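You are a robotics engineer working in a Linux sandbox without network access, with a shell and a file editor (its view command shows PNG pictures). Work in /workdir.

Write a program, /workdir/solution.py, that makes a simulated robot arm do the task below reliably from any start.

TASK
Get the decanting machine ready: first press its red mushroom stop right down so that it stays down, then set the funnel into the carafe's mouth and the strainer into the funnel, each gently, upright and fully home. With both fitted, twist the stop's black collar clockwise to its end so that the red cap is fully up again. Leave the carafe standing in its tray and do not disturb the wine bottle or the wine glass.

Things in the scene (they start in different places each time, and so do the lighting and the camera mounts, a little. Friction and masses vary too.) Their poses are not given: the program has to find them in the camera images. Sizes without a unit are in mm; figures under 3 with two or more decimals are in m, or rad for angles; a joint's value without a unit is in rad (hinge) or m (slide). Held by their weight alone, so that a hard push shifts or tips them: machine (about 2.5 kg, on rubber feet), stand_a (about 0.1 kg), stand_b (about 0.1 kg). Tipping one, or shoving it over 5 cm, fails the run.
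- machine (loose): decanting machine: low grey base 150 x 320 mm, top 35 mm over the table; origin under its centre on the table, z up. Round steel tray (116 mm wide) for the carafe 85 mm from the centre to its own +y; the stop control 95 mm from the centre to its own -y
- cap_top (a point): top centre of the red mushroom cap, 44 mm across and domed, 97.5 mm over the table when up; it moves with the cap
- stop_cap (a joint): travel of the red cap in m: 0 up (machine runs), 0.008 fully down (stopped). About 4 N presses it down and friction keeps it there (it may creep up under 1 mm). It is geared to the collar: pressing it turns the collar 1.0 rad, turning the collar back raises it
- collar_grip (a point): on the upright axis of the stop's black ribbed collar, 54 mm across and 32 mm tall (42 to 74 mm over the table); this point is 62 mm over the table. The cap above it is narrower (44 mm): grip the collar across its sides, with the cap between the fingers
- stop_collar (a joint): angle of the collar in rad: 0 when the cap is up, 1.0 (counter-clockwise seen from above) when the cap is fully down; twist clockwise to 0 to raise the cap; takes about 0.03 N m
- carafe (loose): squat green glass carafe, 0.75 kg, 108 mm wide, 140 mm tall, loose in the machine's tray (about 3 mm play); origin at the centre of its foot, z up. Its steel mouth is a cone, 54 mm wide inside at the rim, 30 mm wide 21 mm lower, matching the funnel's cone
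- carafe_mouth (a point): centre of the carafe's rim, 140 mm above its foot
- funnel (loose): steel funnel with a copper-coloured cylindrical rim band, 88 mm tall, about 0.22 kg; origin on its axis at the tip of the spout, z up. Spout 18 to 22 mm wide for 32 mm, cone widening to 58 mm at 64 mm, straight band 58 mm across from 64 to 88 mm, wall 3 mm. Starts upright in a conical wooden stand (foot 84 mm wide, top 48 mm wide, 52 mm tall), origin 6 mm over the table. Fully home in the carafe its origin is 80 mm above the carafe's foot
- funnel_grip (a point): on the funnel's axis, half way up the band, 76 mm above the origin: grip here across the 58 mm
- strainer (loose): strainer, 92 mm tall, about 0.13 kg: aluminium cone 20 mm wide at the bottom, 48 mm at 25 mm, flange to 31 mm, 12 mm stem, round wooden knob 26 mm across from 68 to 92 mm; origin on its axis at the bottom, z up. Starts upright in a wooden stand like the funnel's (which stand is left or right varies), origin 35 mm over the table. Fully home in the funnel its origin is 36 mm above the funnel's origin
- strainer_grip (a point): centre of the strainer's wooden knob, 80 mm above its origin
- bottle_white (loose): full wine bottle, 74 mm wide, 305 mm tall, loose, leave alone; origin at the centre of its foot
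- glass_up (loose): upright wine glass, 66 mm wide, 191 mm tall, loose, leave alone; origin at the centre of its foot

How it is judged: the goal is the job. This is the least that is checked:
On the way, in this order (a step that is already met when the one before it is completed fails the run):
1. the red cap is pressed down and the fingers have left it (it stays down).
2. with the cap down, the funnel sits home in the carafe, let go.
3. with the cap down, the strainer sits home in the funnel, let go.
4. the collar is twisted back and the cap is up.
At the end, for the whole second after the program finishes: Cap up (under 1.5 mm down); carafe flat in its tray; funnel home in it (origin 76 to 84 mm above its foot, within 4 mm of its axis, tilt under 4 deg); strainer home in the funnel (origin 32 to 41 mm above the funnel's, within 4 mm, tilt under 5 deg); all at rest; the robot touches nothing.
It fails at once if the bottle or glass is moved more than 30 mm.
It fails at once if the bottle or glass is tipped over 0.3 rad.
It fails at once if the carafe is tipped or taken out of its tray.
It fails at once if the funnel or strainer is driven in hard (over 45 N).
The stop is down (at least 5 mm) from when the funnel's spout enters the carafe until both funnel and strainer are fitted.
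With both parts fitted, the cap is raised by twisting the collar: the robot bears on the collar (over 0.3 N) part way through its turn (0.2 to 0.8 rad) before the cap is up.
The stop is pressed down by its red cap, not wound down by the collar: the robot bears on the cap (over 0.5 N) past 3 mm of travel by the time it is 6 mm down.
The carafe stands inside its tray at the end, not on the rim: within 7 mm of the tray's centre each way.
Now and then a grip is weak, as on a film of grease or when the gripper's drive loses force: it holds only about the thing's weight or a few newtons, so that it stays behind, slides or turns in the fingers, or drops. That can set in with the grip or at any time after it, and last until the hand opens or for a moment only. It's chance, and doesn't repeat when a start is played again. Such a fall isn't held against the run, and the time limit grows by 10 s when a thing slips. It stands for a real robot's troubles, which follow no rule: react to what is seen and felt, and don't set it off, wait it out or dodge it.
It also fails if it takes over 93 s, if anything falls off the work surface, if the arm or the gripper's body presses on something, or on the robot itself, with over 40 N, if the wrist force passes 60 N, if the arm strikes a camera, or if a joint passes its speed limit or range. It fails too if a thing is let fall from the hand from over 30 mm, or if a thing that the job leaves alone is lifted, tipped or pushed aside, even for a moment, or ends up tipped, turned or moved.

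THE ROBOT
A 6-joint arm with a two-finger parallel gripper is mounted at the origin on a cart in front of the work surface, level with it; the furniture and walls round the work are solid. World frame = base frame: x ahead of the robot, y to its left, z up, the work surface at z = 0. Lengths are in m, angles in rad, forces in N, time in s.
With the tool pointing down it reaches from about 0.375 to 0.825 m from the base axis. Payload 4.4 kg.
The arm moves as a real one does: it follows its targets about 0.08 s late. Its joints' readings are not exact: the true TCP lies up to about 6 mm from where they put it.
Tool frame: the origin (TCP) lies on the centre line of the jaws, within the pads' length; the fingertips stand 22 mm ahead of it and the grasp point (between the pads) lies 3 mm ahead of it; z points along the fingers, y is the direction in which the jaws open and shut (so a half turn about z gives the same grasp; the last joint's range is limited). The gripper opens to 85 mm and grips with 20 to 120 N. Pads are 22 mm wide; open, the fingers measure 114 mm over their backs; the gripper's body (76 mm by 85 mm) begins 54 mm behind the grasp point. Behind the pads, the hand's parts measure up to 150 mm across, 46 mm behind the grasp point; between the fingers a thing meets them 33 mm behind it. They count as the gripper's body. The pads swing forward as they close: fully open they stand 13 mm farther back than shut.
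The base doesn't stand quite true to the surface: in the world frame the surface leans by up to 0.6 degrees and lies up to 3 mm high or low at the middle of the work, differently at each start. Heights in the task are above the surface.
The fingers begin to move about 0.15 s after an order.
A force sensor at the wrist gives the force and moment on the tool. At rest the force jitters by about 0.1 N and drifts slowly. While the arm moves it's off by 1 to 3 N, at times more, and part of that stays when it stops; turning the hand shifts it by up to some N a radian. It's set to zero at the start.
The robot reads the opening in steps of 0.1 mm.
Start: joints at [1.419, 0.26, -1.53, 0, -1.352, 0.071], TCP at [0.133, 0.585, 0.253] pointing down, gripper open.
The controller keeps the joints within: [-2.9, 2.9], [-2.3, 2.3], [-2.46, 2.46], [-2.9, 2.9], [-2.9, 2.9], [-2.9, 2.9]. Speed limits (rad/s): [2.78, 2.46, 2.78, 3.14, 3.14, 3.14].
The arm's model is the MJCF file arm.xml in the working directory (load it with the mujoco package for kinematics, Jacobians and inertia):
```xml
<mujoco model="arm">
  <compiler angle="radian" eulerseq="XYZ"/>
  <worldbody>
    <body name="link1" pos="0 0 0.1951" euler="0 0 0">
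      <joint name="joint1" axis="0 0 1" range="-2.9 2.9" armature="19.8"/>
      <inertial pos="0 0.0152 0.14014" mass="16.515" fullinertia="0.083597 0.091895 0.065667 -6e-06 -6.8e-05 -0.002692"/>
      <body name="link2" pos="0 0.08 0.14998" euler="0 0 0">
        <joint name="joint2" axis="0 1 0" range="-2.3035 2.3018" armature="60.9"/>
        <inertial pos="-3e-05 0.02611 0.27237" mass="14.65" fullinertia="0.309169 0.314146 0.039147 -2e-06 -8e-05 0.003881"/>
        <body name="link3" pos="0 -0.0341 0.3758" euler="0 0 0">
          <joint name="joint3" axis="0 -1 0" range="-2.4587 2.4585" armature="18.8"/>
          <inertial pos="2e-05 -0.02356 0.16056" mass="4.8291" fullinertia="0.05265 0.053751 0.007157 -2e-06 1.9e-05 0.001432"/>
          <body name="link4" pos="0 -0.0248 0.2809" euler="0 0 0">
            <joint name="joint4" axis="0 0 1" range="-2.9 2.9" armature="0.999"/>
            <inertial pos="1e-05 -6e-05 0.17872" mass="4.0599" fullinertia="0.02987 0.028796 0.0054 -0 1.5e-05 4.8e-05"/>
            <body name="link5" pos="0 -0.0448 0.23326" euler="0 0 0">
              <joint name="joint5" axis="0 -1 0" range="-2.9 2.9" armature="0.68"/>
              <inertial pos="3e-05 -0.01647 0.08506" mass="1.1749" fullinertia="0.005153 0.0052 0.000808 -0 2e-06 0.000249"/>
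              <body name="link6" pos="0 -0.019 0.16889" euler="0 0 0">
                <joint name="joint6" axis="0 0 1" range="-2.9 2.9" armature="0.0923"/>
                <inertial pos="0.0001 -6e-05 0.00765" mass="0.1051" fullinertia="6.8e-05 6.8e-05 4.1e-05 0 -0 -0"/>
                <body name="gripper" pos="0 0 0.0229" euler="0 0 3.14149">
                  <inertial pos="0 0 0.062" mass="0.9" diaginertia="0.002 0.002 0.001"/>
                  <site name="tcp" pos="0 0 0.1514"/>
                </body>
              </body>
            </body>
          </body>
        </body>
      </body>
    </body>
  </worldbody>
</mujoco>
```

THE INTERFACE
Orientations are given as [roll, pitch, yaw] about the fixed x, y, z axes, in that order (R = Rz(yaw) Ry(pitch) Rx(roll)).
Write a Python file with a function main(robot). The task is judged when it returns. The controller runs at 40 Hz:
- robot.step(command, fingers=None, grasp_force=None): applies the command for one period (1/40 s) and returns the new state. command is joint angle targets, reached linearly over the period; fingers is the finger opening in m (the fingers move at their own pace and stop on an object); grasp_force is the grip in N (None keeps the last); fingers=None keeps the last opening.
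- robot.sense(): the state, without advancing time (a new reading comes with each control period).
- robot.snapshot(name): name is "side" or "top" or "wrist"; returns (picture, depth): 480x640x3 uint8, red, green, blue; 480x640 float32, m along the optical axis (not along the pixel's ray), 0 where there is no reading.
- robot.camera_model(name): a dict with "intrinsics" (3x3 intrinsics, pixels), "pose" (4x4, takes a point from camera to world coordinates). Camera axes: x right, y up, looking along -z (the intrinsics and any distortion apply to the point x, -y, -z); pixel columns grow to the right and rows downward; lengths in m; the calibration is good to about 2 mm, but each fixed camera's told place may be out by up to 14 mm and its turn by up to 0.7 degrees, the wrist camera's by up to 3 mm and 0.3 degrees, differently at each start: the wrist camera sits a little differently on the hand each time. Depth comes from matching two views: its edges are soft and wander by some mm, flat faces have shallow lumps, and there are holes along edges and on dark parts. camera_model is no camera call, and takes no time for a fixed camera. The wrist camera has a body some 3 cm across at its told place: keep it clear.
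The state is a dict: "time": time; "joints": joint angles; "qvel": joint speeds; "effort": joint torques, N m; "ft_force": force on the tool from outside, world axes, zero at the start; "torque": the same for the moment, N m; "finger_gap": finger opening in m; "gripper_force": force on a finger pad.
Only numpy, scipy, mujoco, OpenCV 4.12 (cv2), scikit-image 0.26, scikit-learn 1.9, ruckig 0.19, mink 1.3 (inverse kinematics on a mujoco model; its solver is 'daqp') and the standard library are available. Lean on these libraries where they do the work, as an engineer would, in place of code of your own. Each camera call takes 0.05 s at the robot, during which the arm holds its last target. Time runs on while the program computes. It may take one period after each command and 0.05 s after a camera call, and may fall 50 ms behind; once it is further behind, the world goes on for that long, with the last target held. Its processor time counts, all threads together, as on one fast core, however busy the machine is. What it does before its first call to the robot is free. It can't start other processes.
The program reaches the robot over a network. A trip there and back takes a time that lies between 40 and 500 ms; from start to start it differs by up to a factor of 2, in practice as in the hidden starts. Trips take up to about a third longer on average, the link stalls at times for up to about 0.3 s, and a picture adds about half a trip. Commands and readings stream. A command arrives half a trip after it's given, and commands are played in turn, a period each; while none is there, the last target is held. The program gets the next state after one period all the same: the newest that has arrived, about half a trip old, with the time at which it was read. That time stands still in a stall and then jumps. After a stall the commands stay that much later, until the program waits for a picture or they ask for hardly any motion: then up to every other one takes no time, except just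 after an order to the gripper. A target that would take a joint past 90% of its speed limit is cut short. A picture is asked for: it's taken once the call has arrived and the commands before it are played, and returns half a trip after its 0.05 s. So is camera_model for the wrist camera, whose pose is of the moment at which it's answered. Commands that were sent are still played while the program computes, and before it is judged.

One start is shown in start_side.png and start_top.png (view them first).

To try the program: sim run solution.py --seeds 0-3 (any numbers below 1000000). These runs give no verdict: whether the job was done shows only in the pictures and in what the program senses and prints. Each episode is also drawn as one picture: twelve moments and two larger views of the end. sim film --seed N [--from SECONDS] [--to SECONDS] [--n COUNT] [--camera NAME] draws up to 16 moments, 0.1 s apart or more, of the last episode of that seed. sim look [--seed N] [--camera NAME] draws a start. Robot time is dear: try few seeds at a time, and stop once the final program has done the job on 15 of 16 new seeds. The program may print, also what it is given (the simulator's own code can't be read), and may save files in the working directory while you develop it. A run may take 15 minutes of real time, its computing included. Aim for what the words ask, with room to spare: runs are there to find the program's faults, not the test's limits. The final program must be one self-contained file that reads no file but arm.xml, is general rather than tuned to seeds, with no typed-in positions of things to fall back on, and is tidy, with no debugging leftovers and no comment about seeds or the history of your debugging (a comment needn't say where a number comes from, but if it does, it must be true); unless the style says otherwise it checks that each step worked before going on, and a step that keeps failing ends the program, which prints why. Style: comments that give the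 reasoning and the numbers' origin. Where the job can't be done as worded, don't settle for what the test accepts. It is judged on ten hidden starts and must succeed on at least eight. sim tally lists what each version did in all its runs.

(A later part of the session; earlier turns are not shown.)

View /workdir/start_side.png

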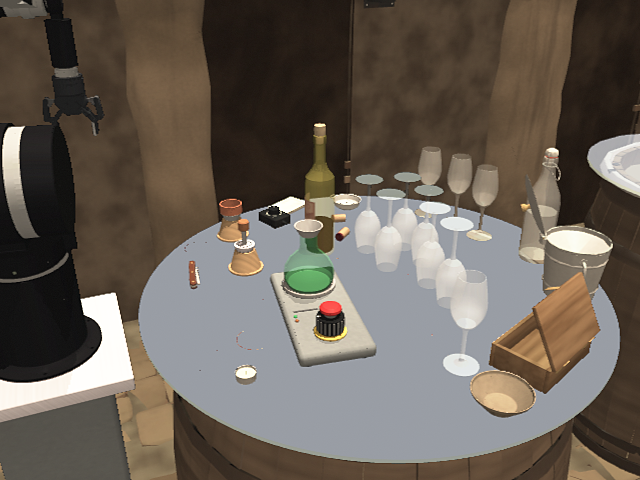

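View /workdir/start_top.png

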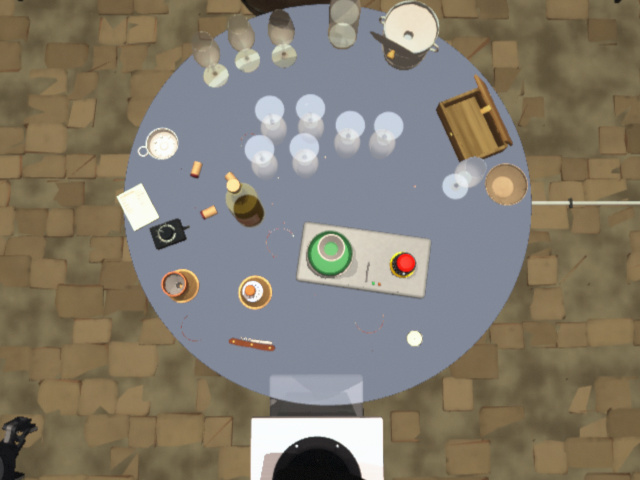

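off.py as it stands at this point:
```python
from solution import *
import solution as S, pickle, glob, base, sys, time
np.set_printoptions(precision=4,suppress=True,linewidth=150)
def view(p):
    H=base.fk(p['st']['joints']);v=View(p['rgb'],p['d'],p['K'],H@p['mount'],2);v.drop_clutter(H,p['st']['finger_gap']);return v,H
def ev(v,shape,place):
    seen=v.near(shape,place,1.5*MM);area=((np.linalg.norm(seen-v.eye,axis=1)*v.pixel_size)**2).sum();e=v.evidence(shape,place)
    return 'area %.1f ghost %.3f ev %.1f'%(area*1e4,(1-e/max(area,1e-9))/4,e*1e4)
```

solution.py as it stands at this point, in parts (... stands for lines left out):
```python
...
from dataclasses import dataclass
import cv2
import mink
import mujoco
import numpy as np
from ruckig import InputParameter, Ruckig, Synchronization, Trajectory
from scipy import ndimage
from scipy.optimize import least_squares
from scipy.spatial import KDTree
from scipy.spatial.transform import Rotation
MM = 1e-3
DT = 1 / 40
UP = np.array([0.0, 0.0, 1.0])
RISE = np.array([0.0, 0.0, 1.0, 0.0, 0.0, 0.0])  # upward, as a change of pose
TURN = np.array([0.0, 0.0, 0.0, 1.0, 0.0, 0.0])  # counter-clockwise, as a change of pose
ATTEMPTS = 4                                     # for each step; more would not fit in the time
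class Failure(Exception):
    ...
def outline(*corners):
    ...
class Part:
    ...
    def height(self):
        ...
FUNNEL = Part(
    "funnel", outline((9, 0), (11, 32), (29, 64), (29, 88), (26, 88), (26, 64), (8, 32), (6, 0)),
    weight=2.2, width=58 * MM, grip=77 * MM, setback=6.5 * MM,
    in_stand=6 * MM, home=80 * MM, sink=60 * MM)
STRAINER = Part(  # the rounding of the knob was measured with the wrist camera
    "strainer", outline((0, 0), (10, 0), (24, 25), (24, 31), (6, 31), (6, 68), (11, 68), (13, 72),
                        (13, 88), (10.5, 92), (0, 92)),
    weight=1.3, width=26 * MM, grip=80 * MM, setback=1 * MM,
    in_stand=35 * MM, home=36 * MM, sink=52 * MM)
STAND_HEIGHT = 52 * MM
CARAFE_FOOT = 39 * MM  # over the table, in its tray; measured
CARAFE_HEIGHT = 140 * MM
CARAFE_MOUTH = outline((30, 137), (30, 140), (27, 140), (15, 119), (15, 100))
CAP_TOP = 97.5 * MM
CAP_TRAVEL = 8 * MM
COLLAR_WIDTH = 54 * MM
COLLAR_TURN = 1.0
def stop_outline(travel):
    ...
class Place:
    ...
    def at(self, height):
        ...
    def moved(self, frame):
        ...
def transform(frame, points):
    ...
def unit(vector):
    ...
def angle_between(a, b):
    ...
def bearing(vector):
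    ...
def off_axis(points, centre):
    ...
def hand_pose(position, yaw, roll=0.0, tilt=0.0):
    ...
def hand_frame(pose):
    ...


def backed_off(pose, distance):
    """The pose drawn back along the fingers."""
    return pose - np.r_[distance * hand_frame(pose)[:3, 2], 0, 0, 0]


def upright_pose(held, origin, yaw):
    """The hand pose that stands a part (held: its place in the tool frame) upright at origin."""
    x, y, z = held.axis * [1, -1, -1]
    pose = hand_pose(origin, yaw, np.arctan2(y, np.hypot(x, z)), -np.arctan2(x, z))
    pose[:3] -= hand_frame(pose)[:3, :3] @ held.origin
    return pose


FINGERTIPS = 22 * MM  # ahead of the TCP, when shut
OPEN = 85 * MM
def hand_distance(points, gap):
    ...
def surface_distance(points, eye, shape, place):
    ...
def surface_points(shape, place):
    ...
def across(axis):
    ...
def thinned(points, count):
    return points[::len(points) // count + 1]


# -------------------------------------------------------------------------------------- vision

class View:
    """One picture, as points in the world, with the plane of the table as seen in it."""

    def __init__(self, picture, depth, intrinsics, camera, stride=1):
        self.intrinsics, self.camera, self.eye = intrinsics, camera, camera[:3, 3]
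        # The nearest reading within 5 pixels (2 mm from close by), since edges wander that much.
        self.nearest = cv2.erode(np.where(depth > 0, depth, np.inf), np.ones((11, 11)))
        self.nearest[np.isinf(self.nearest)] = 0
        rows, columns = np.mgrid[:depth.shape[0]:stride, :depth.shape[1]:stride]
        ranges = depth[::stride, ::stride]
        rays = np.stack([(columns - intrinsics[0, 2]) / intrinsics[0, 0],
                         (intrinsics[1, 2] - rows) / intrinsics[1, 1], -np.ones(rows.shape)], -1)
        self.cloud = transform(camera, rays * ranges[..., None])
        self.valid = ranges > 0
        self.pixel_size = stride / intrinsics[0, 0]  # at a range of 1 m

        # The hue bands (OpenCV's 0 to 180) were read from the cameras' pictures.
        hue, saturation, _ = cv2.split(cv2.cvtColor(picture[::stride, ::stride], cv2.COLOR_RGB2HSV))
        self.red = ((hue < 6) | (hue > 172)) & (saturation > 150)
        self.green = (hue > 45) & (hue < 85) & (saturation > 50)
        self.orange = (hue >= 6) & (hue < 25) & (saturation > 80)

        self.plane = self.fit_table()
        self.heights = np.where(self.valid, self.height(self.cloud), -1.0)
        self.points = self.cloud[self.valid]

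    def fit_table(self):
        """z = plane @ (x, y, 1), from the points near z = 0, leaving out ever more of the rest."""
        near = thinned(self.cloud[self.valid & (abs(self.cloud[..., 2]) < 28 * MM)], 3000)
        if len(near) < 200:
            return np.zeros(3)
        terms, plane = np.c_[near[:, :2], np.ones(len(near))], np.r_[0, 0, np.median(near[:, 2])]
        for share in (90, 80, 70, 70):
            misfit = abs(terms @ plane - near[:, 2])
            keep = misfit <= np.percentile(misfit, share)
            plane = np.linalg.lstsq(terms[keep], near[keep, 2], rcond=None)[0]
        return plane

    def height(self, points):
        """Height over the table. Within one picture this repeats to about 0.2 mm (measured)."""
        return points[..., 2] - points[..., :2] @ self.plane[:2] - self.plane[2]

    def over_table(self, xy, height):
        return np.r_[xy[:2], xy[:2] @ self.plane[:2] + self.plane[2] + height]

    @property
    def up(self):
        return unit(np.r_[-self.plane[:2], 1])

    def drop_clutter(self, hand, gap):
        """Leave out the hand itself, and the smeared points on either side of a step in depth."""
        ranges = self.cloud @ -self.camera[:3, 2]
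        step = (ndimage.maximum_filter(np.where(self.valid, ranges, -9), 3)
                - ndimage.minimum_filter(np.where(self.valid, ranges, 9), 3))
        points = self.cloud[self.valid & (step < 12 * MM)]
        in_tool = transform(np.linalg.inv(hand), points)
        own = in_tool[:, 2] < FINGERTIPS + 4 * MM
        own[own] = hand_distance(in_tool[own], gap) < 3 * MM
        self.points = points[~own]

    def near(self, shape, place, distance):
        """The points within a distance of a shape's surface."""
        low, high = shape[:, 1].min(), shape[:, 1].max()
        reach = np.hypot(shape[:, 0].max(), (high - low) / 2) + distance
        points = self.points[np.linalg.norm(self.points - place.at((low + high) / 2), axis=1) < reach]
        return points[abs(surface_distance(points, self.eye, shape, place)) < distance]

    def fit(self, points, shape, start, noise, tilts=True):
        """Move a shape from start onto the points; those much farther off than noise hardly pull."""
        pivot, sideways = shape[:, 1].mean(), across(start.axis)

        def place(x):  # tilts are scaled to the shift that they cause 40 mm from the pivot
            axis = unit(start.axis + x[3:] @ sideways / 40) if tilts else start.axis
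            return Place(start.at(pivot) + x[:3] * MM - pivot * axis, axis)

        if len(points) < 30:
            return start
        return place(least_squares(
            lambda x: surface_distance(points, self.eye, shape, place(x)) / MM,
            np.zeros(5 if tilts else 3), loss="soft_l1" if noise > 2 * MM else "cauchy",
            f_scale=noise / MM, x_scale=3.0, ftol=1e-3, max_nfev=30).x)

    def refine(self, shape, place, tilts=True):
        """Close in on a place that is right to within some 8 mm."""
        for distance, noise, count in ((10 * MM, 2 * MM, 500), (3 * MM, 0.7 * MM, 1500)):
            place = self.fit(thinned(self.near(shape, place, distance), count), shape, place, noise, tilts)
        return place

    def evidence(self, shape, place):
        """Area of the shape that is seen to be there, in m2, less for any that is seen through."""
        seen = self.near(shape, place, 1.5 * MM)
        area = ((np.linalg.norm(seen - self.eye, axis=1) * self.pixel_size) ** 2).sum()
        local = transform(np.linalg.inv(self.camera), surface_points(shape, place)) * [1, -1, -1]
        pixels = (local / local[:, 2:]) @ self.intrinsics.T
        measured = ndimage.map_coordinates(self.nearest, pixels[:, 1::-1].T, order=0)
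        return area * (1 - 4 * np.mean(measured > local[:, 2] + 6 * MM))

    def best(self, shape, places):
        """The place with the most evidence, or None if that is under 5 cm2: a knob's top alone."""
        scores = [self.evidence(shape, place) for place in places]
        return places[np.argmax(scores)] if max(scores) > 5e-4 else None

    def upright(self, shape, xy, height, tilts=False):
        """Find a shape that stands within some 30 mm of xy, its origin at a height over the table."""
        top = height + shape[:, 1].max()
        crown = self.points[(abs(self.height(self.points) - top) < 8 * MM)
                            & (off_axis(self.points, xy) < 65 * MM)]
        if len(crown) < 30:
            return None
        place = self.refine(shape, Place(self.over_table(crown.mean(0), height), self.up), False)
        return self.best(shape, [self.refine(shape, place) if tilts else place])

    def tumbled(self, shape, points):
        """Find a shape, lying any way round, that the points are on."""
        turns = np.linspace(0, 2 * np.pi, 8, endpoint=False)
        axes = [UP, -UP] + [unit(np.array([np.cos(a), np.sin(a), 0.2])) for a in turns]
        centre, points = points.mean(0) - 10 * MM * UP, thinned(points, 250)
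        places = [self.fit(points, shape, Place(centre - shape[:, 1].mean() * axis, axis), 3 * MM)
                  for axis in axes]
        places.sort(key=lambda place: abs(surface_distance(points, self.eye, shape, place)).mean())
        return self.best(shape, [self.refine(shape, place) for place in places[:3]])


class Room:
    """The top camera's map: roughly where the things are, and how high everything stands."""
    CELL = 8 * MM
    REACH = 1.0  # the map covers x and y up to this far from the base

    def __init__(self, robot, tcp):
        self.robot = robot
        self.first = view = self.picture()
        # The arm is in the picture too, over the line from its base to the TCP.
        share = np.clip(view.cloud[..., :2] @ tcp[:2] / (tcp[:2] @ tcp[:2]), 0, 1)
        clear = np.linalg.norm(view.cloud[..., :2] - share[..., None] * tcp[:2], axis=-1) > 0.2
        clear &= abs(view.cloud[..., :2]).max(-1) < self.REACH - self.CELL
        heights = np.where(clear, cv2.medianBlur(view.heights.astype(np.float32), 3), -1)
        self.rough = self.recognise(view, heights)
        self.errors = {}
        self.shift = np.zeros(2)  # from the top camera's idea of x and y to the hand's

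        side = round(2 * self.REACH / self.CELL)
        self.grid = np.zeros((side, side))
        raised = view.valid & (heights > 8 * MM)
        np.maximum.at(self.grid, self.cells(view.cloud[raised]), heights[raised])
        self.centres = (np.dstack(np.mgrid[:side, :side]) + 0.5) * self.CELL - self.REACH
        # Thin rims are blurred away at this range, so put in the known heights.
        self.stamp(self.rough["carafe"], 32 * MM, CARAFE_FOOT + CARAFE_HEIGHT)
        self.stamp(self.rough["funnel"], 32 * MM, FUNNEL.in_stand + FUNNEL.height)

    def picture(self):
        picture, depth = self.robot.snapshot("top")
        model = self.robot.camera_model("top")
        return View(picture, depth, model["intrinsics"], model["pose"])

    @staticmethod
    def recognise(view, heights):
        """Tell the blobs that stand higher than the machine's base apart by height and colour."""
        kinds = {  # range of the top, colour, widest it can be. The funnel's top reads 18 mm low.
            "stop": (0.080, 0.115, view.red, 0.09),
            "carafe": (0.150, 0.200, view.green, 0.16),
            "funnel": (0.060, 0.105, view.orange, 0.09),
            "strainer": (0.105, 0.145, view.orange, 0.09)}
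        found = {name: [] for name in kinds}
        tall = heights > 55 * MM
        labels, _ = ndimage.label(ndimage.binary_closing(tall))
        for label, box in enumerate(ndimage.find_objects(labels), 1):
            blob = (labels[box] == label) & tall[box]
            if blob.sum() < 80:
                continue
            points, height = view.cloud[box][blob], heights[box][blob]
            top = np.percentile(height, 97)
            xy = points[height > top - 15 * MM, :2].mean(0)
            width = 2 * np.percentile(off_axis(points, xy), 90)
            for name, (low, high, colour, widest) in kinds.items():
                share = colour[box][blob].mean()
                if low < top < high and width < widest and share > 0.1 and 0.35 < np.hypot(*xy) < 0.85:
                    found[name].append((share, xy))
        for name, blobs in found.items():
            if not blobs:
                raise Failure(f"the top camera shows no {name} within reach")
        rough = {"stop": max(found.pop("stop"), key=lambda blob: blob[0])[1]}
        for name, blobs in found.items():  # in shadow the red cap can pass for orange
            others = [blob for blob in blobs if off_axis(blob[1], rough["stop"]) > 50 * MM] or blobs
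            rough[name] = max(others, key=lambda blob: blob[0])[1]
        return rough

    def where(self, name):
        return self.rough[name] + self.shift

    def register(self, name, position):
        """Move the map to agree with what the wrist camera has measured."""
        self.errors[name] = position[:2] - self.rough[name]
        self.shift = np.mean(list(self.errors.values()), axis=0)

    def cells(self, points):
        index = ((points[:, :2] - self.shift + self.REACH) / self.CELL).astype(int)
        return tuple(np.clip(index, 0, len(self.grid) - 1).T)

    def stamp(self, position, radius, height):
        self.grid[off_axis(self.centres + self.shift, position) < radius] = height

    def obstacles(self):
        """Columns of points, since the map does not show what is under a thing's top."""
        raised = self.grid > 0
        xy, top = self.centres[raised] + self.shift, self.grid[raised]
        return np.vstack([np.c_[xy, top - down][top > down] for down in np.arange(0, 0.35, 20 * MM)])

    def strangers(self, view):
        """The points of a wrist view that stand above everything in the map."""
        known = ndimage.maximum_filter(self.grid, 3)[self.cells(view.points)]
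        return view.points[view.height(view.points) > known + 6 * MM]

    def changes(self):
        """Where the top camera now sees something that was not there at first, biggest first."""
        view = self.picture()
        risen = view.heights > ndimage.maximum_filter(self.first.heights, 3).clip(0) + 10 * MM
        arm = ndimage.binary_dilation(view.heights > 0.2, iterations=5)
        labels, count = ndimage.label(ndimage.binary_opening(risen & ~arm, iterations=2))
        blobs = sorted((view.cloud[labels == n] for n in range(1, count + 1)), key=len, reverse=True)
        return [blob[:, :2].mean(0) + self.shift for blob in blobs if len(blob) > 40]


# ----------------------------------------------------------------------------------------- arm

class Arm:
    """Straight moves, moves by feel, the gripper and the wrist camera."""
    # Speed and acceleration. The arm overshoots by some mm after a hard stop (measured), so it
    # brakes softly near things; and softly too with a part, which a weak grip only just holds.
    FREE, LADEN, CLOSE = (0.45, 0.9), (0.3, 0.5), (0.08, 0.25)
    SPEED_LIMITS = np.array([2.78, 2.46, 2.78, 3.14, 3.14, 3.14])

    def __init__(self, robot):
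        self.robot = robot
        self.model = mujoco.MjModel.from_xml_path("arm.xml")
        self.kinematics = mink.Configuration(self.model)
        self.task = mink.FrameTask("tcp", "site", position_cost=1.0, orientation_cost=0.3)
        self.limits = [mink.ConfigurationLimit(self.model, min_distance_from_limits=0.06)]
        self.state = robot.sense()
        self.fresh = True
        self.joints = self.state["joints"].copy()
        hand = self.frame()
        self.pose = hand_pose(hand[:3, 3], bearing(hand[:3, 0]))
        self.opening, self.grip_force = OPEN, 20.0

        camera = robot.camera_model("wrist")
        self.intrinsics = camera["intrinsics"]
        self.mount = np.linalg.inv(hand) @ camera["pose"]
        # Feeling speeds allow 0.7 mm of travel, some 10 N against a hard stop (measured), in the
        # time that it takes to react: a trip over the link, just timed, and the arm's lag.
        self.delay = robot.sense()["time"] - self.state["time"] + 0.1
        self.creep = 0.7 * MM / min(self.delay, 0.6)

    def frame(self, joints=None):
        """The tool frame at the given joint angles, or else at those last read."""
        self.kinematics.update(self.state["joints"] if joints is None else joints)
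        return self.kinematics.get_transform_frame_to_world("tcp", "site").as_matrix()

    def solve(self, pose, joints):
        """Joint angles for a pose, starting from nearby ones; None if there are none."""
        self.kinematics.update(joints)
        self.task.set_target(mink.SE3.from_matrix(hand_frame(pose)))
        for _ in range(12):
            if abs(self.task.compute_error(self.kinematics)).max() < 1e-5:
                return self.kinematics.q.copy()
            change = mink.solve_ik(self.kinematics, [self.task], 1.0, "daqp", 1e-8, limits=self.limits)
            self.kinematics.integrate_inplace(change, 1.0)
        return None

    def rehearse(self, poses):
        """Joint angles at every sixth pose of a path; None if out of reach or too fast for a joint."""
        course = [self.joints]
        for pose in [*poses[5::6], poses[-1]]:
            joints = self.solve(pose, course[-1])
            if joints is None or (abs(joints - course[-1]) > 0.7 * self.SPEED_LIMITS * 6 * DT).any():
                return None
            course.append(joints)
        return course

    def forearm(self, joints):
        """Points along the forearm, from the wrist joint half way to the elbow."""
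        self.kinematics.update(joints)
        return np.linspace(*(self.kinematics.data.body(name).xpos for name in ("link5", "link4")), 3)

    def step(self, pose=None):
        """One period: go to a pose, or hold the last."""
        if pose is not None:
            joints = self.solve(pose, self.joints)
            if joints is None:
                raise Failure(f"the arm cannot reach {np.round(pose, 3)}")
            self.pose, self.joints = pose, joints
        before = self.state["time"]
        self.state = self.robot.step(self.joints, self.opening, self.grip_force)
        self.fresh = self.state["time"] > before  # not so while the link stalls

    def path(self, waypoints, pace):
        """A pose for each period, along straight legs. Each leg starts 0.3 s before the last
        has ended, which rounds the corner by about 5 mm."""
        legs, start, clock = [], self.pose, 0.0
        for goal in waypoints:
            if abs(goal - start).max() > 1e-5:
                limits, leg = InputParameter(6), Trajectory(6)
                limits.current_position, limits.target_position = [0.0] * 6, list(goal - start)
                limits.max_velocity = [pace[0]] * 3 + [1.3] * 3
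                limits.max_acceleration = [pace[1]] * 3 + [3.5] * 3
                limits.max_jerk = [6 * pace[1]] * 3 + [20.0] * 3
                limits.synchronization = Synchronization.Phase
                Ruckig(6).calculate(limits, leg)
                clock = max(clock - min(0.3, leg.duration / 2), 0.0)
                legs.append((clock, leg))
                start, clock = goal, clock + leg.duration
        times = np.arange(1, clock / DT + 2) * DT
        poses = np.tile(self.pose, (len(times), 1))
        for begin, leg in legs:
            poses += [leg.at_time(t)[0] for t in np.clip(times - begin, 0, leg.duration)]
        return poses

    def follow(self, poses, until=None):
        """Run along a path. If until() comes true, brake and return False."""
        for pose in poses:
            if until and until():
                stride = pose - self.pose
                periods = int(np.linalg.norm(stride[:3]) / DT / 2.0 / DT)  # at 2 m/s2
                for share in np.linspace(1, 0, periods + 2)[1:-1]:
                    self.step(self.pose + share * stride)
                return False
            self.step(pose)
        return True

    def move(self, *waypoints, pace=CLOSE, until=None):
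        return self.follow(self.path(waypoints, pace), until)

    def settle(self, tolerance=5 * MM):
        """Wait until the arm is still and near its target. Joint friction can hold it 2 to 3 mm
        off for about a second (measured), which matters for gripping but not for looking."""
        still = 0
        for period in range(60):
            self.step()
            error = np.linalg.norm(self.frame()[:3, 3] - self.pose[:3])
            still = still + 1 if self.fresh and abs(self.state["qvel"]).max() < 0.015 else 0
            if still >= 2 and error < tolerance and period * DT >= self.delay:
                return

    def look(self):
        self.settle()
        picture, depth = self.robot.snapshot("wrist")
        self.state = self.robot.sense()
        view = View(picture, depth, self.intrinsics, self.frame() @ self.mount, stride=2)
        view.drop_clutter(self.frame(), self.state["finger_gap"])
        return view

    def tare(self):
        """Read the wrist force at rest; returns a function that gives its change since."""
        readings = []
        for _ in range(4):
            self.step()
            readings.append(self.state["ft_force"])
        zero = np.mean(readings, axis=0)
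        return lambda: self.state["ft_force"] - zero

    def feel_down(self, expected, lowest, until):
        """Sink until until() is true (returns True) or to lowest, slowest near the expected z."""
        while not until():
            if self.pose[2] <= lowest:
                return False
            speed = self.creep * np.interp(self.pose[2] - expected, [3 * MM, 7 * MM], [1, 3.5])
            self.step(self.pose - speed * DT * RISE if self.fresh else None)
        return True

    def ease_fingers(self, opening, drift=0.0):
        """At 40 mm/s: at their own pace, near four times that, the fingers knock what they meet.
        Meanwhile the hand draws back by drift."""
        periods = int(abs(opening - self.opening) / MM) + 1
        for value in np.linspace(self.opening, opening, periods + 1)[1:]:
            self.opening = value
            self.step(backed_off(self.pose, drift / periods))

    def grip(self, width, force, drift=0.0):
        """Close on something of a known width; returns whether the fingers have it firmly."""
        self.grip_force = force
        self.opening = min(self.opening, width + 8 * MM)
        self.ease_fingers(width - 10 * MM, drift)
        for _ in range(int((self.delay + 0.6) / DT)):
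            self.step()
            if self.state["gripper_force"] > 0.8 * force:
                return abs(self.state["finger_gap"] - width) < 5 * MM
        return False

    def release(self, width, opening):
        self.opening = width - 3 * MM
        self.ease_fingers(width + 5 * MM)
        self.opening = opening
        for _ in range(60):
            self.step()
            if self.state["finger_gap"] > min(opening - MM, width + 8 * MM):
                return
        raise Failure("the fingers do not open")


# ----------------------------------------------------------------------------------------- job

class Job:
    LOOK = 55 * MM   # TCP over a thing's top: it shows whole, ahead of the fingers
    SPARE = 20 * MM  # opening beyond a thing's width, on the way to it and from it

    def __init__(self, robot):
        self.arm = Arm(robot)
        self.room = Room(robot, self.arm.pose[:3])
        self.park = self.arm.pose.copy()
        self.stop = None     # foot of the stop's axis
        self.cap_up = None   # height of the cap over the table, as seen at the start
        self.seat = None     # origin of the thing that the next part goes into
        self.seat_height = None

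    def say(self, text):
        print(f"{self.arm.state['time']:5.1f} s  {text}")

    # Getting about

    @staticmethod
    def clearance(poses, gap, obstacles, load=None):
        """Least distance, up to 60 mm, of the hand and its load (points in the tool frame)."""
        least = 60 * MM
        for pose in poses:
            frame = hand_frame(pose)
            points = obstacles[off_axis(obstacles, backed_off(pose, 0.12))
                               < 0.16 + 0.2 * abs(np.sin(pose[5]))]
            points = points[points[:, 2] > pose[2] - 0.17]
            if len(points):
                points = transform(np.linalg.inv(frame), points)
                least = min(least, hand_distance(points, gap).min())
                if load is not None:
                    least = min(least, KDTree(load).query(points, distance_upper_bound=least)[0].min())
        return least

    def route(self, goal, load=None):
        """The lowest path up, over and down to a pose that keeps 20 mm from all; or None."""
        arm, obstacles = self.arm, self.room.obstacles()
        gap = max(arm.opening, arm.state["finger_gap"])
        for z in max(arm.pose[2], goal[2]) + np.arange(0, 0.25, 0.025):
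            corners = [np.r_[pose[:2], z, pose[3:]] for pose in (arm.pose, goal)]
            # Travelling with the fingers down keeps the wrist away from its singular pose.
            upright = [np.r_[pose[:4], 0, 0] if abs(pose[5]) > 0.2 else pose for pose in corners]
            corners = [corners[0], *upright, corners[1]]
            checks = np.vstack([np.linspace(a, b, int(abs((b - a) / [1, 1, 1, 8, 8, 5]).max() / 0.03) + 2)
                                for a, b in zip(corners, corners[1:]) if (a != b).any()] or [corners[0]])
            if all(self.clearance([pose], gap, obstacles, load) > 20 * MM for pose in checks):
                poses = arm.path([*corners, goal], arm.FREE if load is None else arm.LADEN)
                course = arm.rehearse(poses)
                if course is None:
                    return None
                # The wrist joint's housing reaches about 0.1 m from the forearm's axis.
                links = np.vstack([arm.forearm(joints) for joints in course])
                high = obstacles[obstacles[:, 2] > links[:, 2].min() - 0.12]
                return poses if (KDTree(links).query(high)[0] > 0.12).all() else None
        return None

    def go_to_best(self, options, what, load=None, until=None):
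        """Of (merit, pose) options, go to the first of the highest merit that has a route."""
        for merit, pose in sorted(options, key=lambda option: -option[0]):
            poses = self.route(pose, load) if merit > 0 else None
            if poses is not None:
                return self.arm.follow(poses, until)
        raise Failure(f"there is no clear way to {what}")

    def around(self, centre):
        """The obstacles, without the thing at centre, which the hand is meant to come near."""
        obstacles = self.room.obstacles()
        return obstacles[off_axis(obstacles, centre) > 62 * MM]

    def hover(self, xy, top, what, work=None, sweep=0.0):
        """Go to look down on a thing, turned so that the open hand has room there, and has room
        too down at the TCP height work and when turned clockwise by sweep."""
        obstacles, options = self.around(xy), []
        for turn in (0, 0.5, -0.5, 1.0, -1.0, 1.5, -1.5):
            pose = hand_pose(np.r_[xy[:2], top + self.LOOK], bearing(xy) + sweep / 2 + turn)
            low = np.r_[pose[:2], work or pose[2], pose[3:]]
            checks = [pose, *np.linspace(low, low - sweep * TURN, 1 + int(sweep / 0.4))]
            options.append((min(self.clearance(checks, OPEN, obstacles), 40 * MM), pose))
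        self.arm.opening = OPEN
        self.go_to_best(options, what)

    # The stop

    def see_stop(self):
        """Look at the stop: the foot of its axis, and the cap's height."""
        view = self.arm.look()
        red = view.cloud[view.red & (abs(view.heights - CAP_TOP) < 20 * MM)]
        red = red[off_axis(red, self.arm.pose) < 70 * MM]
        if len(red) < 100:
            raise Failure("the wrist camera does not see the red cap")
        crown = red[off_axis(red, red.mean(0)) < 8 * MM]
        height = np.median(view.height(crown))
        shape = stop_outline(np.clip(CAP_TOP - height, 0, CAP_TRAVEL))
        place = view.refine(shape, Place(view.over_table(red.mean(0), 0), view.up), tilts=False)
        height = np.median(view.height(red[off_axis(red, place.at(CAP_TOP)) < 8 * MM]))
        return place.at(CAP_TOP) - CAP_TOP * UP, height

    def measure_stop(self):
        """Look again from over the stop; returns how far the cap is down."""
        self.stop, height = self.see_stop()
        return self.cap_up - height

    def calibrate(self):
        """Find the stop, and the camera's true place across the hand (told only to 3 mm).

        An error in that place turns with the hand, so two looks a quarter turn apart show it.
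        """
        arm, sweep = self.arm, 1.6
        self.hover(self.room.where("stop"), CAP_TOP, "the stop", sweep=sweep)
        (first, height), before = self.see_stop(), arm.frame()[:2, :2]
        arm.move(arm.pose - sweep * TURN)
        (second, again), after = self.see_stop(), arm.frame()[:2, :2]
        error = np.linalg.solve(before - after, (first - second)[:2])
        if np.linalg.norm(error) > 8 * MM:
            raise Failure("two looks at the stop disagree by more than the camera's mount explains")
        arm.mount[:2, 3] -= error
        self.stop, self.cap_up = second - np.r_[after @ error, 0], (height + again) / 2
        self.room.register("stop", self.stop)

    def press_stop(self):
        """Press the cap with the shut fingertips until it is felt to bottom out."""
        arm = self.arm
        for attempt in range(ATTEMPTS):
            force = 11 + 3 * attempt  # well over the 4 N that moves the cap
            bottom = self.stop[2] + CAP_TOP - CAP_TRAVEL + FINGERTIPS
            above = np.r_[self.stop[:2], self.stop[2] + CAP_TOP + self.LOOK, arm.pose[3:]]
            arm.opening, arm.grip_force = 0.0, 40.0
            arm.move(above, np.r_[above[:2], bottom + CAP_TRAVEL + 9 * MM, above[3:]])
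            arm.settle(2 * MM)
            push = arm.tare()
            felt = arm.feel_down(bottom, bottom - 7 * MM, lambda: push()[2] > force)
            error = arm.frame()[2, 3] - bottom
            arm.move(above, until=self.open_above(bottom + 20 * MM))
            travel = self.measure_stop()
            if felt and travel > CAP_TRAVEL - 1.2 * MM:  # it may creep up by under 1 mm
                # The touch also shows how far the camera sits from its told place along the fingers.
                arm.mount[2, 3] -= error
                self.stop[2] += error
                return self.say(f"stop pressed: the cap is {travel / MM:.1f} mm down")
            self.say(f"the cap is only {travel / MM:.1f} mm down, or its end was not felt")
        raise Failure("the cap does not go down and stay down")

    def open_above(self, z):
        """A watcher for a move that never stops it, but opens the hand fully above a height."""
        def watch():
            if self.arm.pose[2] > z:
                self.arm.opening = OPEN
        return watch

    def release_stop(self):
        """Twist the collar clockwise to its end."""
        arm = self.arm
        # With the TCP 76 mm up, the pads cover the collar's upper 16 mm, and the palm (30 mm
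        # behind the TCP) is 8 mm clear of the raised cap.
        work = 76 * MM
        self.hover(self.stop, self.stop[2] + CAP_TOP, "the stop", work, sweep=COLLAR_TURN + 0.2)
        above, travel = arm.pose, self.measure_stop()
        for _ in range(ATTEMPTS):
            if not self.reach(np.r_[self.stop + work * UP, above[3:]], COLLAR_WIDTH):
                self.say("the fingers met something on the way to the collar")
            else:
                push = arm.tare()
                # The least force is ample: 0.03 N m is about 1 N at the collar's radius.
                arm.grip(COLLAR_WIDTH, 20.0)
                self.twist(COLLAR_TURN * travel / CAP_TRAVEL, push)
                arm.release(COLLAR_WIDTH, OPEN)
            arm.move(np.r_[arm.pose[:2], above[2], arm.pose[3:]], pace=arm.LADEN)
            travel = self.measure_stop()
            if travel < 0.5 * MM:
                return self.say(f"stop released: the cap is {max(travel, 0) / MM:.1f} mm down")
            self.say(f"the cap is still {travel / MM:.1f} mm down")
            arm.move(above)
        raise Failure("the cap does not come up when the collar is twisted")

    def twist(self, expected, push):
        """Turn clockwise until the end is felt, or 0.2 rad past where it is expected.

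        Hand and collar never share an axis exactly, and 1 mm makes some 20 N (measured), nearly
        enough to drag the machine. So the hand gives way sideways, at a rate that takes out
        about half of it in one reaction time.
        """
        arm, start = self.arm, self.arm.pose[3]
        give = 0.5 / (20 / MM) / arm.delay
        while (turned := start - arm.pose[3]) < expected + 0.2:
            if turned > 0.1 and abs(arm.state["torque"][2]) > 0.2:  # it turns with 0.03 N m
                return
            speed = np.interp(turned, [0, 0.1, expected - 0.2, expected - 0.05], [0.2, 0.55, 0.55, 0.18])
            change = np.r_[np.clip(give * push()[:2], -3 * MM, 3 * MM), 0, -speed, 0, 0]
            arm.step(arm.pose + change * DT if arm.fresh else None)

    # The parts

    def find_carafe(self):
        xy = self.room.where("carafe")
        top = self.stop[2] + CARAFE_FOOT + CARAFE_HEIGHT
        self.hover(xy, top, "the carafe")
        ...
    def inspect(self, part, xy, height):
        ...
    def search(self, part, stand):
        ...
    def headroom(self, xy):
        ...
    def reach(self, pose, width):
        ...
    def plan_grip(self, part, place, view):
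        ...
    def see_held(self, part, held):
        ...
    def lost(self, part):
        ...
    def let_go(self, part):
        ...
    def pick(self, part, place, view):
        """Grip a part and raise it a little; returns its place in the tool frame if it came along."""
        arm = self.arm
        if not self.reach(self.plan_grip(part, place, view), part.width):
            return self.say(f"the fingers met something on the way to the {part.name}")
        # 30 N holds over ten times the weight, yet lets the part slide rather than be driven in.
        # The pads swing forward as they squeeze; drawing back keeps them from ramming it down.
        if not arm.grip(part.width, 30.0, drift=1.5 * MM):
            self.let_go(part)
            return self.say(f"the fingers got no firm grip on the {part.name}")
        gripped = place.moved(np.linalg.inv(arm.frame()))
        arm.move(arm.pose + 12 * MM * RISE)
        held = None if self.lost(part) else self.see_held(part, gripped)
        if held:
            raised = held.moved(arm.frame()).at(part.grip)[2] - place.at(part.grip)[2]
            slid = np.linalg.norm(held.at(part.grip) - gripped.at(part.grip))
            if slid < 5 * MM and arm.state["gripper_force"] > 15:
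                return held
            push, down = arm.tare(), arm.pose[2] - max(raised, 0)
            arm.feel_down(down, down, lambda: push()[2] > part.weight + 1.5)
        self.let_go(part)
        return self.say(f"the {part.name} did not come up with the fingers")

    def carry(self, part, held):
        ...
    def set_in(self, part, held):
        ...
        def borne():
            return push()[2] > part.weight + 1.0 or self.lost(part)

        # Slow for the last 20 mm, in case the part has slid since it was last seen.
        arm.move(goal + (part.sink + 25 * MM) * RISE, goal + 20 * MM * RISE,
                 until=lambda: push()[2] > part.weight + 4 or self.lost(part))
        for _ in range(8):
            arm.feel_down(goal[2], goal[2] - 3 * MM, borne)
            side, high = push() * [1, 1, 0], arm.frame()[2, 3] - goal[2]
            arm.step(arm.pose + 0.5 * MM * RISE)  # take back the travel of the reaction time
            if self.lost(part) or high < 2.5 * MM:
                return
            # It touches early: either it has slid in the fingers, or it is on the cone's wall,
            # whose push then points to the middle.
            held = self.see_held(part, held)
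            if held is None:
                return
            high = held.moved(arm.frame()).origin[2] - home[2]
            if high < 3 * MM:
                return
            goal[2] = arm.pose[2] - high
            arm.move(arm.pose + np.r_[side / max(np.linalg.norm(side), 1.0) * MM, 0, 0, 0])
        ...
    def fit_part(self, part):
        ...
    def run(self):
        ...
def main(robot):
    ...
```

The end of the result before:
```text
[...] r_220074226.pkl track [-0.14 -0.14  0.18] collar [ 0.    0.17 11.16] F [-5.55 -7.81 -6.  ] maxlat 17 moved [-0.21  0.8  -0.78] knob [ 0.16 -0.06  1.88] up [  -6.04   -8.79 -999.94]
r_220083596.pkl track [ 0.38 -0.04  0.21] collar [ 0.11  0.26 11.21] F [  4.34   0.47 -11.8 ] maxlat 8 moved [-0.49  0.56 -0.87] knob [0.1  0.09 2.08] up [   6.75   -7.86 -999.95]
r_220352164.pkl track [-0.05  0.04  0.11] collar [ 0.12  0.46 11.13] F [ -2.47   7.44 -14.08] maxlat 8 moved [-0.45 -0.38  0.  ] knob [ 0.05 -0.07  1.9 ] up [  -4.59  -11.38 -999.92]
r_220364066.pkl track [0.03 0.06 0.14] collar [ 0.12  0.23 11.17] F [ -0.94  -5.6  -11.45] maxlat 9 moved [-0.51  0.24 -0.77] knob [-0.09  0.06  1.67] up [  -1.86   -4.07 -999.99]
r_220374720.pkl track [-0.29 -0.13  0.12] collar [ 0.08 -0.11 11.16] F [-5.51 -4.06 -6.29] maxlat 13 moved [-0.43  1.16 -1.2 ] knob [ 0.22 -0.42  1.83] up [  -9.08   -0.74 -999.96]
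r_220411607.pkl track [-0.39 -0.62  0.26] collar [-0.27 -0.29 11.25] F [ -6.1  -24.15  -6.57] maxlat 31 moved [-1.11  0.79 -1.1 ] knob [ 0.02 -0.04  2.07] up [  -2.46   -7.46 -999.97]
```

```bash
cd /workdir; cat > t4.py <<'E'
from off import *
np.set_printoptions(precision=2)
for f in sys.argv[1:]:
    o=pickle.load(open(f,'rb'));L=o['log'];m=o['marks']
    tw=[t for n,t in m if n=='twist'];t=np.array([l[0] for l in L]);i=np.searchsorted(t,tw[0]-.4)
    C0=base.fk(L[i][1])
    for l in L[i:i+26]+L[i+26:i+150:5]:
        H=base.fk(l[3]['joints']);C=base.fk(l[1]);R=H[:3,:3]
        print('%.2f cmd %.1f gap %.2f gf %.1f'%(l[0],l[2]*1e3,l[3]['finger_gap']*1e3,l[3]['gripper_force']),R.T@l[3]['ft_force'],'cmd',(C[:3,3]-C0[:3,3])*1e3,'act',(H[:3,3]-C0[:3,3])*1e3,'%.2f'%l[3]['torque'][2])
E
python t4.py data/r_220411607.pkl
```

```text
54.52 cmd 58.2 gap 73.95 gf 0.0 [ 0.23 -1.41  0.08] cmd [0. 0. 0.] act [-0.16 -0.7   0.28] -0.04
54.55 cmd 57.3 gap 73.95 gf 0.0 [ 0.28 -1.26 -0.13] cmd [0. 0. 0.] act [-0.13 -0.71  0.28] -0.04
54.58 cmd 56.3 gap 73.95 gf 0.0 [ 0.11 -1.29 -0.06] cmd [0. 0. 0.] act [-0.15 -0.73  0.29] -0.04
54.60 cmd 55.4 gap 73.95 gf 0.0 [ 0.18 -1.29  0.05] cmd [0. 0. 0.] act [-0.14 -0.72  0.29] -0.04
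54.62 cmd 54.4 gap 73.95 gf 0.0 [ 0.3  -1.29 -0.29] cmd [0. 0. 0.] act [-0.14 -0.72  0.28] -0.04
54.65 cmd 53.5 gap 70.50 gf 0.0 [ 0.45 -1.53  0.01] cmd [0. 0. 0.] act [-0.16 -0.73  0.26] -0.04
54.67 cmd 52.5 gap 68.25 gf 0.0 [ 0.45 -1.42 -0.08] cmd [0. 0. 0.] act [-0.15 -0.72  0.3 ] -0.04
54.70 cmd 51.6 gap 63.60 gf 0.0 [ 0.37 -1.36 -0.02] cmd [0. 0. 0.] act [-0.13 -0.71  0.29] -0.03
54.73 cmd 50.6 gap 59.85 gf 0.0 [ 0.48 -1.29 -0.08] cmd [0. 0. 0.] act [-0.13 -0.71  0.3 ] -0.04
54.75 cmd 49.7 gap 57.30 gf 0.0 [ 0.38 -1.38  0.25] cmd [0. 0. 0.] act [-0.13 -0.71  0.29] -0.04
54.77 cmd 48.7 gap 56.10 gf 2.7 [ 0.02 -6.07 -3.73] cmd [0. 0. 0.] act [-0.12 -0.68  0.28] -0.05
54.80 cmd 47.8 gap 55.20 gf 8.1 [ -1.35 -17.66 -12.52] cmd [0. 0. 0.] act [ 0.04 -0.64  0.37] -0.05
54.82 cmd 46.8 gap 54.75 gf 9.4 [ -1.01 -20.06 -14.68] cmd [0. 0. 0.] act [ 0.25 -0.69  0.42] -0.05
54.85 cmd 45.9 gap 53.55 gf 15.3 [ -1.58 -31.38 -24.48] cmd [0. 0. 0.] act [ 0.88 -0.8   0.54] -0.07
54.88 cmd 44.9 gap 53.40 gf 17.0 [ -5.55 -28.27 -20.68] cmd [0. 0. 0.] act [ 1.02 -0.85  0.64] -0.06
54.90 cmd 44.0 gap 53.25 gf 18.3 [ -6.18 -27.11 -14.38] cmd [0. 0. 0.] act [ 1.03 -0.84  0.73] -0.06
54.92 cmd 44.0 gap 53.25 gf 19.1 [ -6.55 -26.34  -9.99] cmd [0. 0. 0.] act [ 1.1  -0.85  0.86] -0.06
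54.95 cmd 44.0 gap 53.25 gf 19.7 [ -6.72 -25.51  -7.19] cmd [ 0.06  0.08 -0.  ] act [ 1.07 -0.89  0.87] -0.05
54.98 cmd 44.0 gap 53.25 gf 20.1 [ -6.64 -25.5   -5.43] cmd [ 0.12  0.15 -0.  ] act [ 1.08 -0.87  0.94] -0.05
55.00 cmd 44.0 gap 53.25 gf 20.0 [ -6.56 -24.93  -6.26] cmd [ 0.18  0.23 -0.  ] act [ 1.1  -0.87  0.95] -0.06
55.02 cmd 44.0 gap 53.25 gf 20.0 [ -6.45 -24.7   -6.38] cmd [ 0.24  0.3  -0.  ] act [ 1.08 -0.88  0.91] -0.05
55.05 cmd 44.0 gap 53.25 gf 20.0 [ -6.37 -24.52  -6.65] cmd [ 0.3   0.38 -0.  ] act [ 1.08 -0.88  0.94] -0.06
55.08 cmd 44.0 gap 53.25 gf 19.9 [ -6.34 -24.1   -6.54] cmd [ 0.36  0.45 -0.  ] act [ 1.11 -0.89  0.95] -0.06
55.10 cmd 44.0 gap 53.25 gf 19.9 [ -6.58 -24.38  -5.96] cmd [ 0.41  0.53 -0.  ] act [ 1.09 -0.88  0.93] -0.06
55.12 cmd 44.0 gap 53.25 gf 19.9 [ -6.3  -24.07  -5.58] cmd [ 0.47  0.6  -0.  ] act [ 1.07 -0.87  0.93] -0.06
55.15 cmd 44.0 gap 53.25 gf 19.9 [ -6.39 -23.23  -6.03] cmd [ 0.53  0.68 -0.  ] act [ 1.09 -0.89  0.95] -0.06
55.17 cmd 44.0 gap 53.25 gf 19.9 [ -6.24 -23.26  -6.05] cmd [ 0.58  0.75 -0.  ] act [ 1.09 -0.88  0.95] -0.06
55.30 cmd 44.0 gap 53.25 gf 19.9 [ -6.43 -19.5   -5.82] cmd [ 0.84  1.13 -0.  ] act [ 1.05 -0.9   0.93] -0.04
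55.42 cmd 44.0 gap 53.25 gf 19.8 [ -8.21 -15.51  -5.62] cmd [ 1.03  1.5  -0.  ] act [ 1.01 -0.93  0.92] -0.04
55.55 cmd 44.0 gap 53.25 gf 19.8 [ -8.95 -11.08  -6.6 ] cmd [ 1.15  1.85 -0.  ] act [ 0.98 -0.97  0.91] -0.03
55.67 cmd 44.0 gap 53.25 gf 19.9 [-8.46 -5.91 -7.25] cmd [ 1.19  2.14 -0.  ] act [ 0.93 -0.99  0.92] -0.02
55.80 cmd 44.0 gap 53.25 gf 20.0 [-8.8  -1.2  -8.78] cmd [ 1.14  2.37 -0.  ] act [ 0.92 -1.    0.93] -0.00
55.92 cmd 44.0 gap 53.25 gf 20.1 [-8.42  3.52 -8.53] cmd [ 1.01  2.55 -0.  ] act [ 0.86 -0.99  0.89] 0.01
56.05 cmd 44.0 gap 53.25 gf 20.3 [ -7.26   7.63 -10.57] cmd [ 0.78  2.69 -0.  ] act [ 0.8  -1.01  0.87] 0.01
56.17 cmd 44.0 gap 53.25 gf 20.6 [ -6.49  12.33 -10.99] cmd [ 0.46  2.79 -0.  ] act [ 0.77 -1.04  0.88] 0.04
56.30 cmd 44.0 gap 53.25 gf 20.9 [ -1.81   6.69 -14.95] cmd [ 0.17  2.84 -0.  ] act [ 0.5  -0.93  0.79] 0.02
56.42 cmd 44.0 gap 53.25 gf 20.1 [ 1.68  1.53 -5.32] cmd [-0.    2.82 -0.  ] act [ 0.26 -0.88  0.93] 0.00
56.55 cmd 44.0 gap 53.25 gf 20.3 [ 2.82  0.97 -3.77] cmd [-0.05  2.75 -0.  ] act [ 0.13 -0.84  0.93] -0.01
56.67 cmd 44.0 gap 53.25 gf 20.4 [ 4.36  2.59 -6.58] cmd [-0.13  2.66 -0.  ] act [ 0.07 -0.83  0.93] 0.00
56.80 cmd 44.0 gap 53.25 gf 20.6 [ 0.07  3.49 -8.49] cmd [-0.24  2.61 -0.  ] act [-0.   -0.91  0.92] 0.01
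56.92 cmd 44.0 gap 53.25 gf 20.8 [  0.55   3.5  -11.4 ] cmd [-0.36  2.61 -0.  ] act [-0.08 -0.91  0.86] 0.01
57.05 cmd 44.0 gap 53.25 gf 21.0 [  0.08   2.85 -13.7 ] cmd [-0.47  2.59 -0.  ] act [-0.11 -0.92  0.84] -0.00
57.17 cmd 51.9 gap 53.25 gf 20.3 [ 1.36  0.19 -5.49] cmd [-0.55  2.59 -0.  ] act [-0.23 -0.88  0.93] 0.39
57.30 cmd 56.3 gap 53.10 gf 20.5 [ 1.78 -4.07 -3.08] cmd [-0.55  2.59 -0.  ] act [-0.32 -0.84  0.98] 0.84
57.42 cmd 85.0 gap 54.00 gf 1.8 [-3.47 -4.45  0.77] cmd [-0.55  2.59 -0.  ] act [-0.4  -0.77  0.89] 0.03
57.55 cmd 85.0 gap 58.35 gf 0.0 [-0.55 -1.4  -0.13] cmd [-0.55  2.59 -0.  ] act [-0.85 -0.11  0.41] -0.04
57.67 cmd 85.0 gap 72.90 gf 0.0 [-0.32 -1.18 -0.06] cmd [-0.55  2.59  0.06] act [-0.64  1.07  0.26] -0.03
57.80 cmd 85.0 gap 84.90 gf 0.0 [-0.38 -1.42  0.04] cmd [-0.55  2.59  2.68] act [-0.39  1.71  0.26] -0.04
57.92 cmd 85.0 gap 85.05 gf 0.0 [ 0.38 -1.39  0.41] cmd [-0.56  2.59 12.31] act [-1.13  2.17  1.21] -0.04
58.05 cmd 85.0 gap 85.05 gf 0.0 [-0.11 -1.36  0.55] cmd [-0.55  2.59 29.11] act [-5.37  3.51  8.32] -0.03
58.17 cmd 85.0 gap 85.05 gf 0.0 [-1.6  -1.2  -0.14] cmd [-0.55  2.59 48.58] act [-6.2   3.79 26.27] -0.03
```

```bash
cd /workdir; (cat solution.py; cat <<'E'

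def main(robot):
    np.set_printoptions(precision=2,suppress=True)
    j=Job(robot);a=j.arm;j.calibrate()
    for off in (0,1.2):
        p=np.r_[j.stop+.076*UP,a.pose[3:]];p[:3]+=hand_frame(p)[:3,1]*off*MM
        j.reach(p,COLLAR_WIDTH) if off==0 else (a.move(p),[a.step() for _ in range(50)])
        a.grip_force=20;push=a.tare()
        for w in (57,55,54,53.5,53,52,51,50,53,58):
            a.ease_fingers(w*MM);[a.step() for _ in range(14)]
            print(off,w,round(a.state['finger_gap']*1e3,2),round(a.state['gripper_force'],1),a.frame()[:3,:3].T@push())
E
) > probe3.py; sim run probe3.py --seeds 13
```

```text
seed 13: ran (19.82 s, 0.17 s of it while the program computed)
  peaks (forces smoothed over 0.04 s; joint_speed as a share of its limit): {'wrist_N': 30.04, 'joint_speed': 0.47}
  printed:
    0 57 57.0 0.0 [-0.19 -0.62  0.05]
    0 55 55.05 0.3 [-0.19 -0.8  -0.35]
    0 54 54.0 3.1 [-2.48 -6.53 -5.08]
    0 53.5 53.7 7.5 [-2.65 -9.61 -7.83]
    0 53 53.4 16.2 [ -3.18  -9.84 -12.56]
    0 52 53.25 18.6 [ -3.35  -9.88 -13.64]
    0 51 53.25 18.6 [ -3.47  -9.72 -13.65]
    0 50 53.25 18.5 [ -3.27  -9.38 -13.75]
    0 53 53.25 18.5 [ -3.26  -9.79 -13.76]
    0 58 58.05 0.0 [-0.04 -0.24  0.08]
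    1.2 57 57.0 0.0 [0.08 0.06 0.22]
    1.2 55 55.2 5.8 [ -1.62 -11.76  -8.77]
    1.2 54 54.15 7.7 [ -4.01 -15.24  -9.84]
    1.2 53.5 53.7 10.3 [ -4.75 -20.53 -13.75]
    1.2 53 53.4 16.5 [ -5.71 -22.94 -17.94]
    1.2 52 53.25 17.6 [ -5.45 -22.93 -18.48]
    1.2 51 53.25 17.6 [ -5.78 -22.89 -18.4 ]
    1.2 50 53.25 17.6 [ -5.67 -22.92 -18.62]
    1.2 53 53.25 17.6 [ -5.55 -23.   -18.85]
    1.2 58 58.05 0.0 [-0.56  0.26  0.07]
seed 13 drawn, picture: /workdir/pics/film_26_13.png
1 run
```

```bash
cd /workdir; python - <<'E'
s=open('solution.py').read()
s=s.replace('''def upright_pose(''','''def swung(pose, shift):
    """The pose, fingers down, with the TCP shifted in x and y by a swing about the wrist.

    The big joints stick and ignore shifts of a millimetre or two (measured), but the wrist's
    joints follow them. The wrist is 343 mm from the TCP, so 1 mm costs a lean of only 0.17 deg.
    """
    ahead, left = np.array([[1, 1], [-1, 1]]) * [[np.cos(pose[3]), np.sin(pose[3])],
                                                 [np.sin(pose[3]), np.cos(pose[3])]] @ shift
    return pose + np.r_[shift, 0, 0, left / 0.343, -ahead / 0.343]


def upright_pose(''')
s=s.replace('''    ahead, left = np.array([[1, 1], [-1, 1]]) * [[np.cos(pose[3]), np.sin(pose[3])],
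                                                 [np.sin(pose[3]), np.cos(pose[3])]] @ shift
''','''    ahead, left, _ = Rotation.from_euler("z", -pose[3]).apply(np.r_[shift, 0])
''')
s=s.replace('''                push = arm.tare()
                # The least force is ample: 0.03 N m is about 1 N at the collar's radius.
                arm.grip(COLLAR_WIDTH, 20.0)
                self.twist(COLLAR_TURN * travel / CAP_TRAVEL, push)
''','''                self.twist(COLLAR_TURN * travel / CAP_TRAVEL)
''')
s=s.replace("arm.move(np.r_[arm.pose[:2], above[2], arm.pose[3:]], pace=arm.LADEN)","arm.move(np.r_[arm.pose[:2], above[2], arm.pose[3], 0, 0], pace=arm.LADEN)")
old=s[s.index("    def twist("):s.index("    # The parts")]
new='''    def twist(self, expected):
        """Grip the collar and turn it clockwise until its end is felt, or 0.2 rad past expected.

        Hand and collar never share an axis exactly, and each mm makes some 12 N (measured), so
        2 mm would drag the machine. The hand therefore gives way sideways throughout, at a rate
        that takes out half of the force in one reaction time.
        """
        arm, start, shift, turned = self.arm, self.arm.pose, np.zeros(2), 0.0
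        give, push, torque = 0.5 / (12 / MM) / arm.delay, arm.tare(), arm.state["torque"][2]

        def step():
            if arm.fresh:
                shift[:] = np.clip(shift + give * push()[:2] * DT, -5 * MM, 5 * MM)
            arm.step(swung(start - turned * TURN, shift))

        arm.grip_force = 20.0  # the least is ample: 0.03 N m is about 1 N at the collar's radius
        for arm.opening in COLLAR_WIDTH + np.r_[np.linspace(5, -2, 36), np.full(10, -10)] * MM:
            step()
        while turned < expected + 0.2 and abs(arm.state["torque"][2] - torque) < 0.2:
            speed = np.interp(turned, [0, 0.1, expected - 0.2, expected - 0.05], [0.2, 0.55, 0.55, 0.18])
            turned += speed * DT * arm.fresh
            step()

'''
s=s.replace(old,new)
s=s.replace("arm.move(arm.pose + np.r_[side / max(np.linalg.norm(side), 1.0) * MM, 0, 0, 0])","arm.move(swung(arm.pose, side / max(np.linalg.norm(side), 1.0) * MM))").replace("push() * [1, 1, 0], arm","push()[:2], arm")
s=s.replace("def grip(self, width, force, drift=0.0)","def grip(self, width, force)").replace("self.ease_fingers(width - 10 * MM, drift)","# The pads swing forward as they squeeze; drawing back keeps them from ramming the thing.\n        self.ease_fingers(width - 10 * MM, drift=1.5 * MM)")
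s=s.replace("        # The pads swing forward as they squeeze; drawing back keeps them from ramming it down.\n","").replace("arm.grip(part.width, 30.0, drift=1.5 * MM)","arm.grip(part.width, 30.0)")
open('solution.py','w').write(s)
E
cat > mkdrop.sh <<'E'
# usage: mkdrop.sh part fraction  -> drop.py opens the fingers once, that far along the carry
(cat solution.py; cat <<F

_D=dict(n=0)
def HOOK(rec,f,g):
    if getattr(rec,'phase','')=='carry' and rec.args[0].name=='$1':
        j=rec.job;d=off_axis(j.arm.pose,j.seat);_D.setdefault('d0',d)
        if _D['n']<10 and (_D['n'] or (d<_D['d0']*(1-$2) if $2>0 else j.arm.pose[2]>-($2))):
            _D['n']+=1;return min(rec.args[0].width+.02,.085),g
    return f,g
F
cat wrap.py) > drop.py
E
sh mkdrop.sh funnel 0.4; sim run drop.py --seeds 13,20
```

```text
seed 13: ran (39.62 s, 1.48 s of it while the program computed)
  peaks (forces smoothed over 0.04 s; joint_speed as a share of its limit): {'wrist_N': 17.59, 'joint_speed': 0.54}
  printed:
     10.7 s  stop pressed: the cap is 8.0 mm down
     21.9 s  the funnel fell from the fingers
     24.6 s  the funnel is at [0.464 0.036 0.011], leaning 73 deg
     34.4 s  the funnel did not come up with the fingers
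     37.8 s  the funnel is at [0.463 0.04  0.013], leaning 73 deg
    Stopped: the funnel lies where, or in a way that, the hand cannot grip it.
    data/r_220882782.pkl
seed 20: ran (26.56 s, 1.09 s of it while the program computed)
  peaks (forces smoothed over 0.04 s; joint_speed as a share of its limit): {'wrist_N': 16.34, 'joint_speed': 0.5}
  printed:
     10.9 s  stop pressed: the cap is 8.1 mm down
     22.5 s  the funnel fell from the fingers
     24.8 s  the funnel is at [0.498 0.048 0.006], leaning 23 deg
    Stopped: the funnel lies where, or in a way that, the hand cannot grip it.
    data/r_220857395.pkl
seed 13 drawn, picture: /workdir/pics/film_28_13.png
seed 20 drawn, picture: /workdir/pics/film_28_20.png
2 run
```

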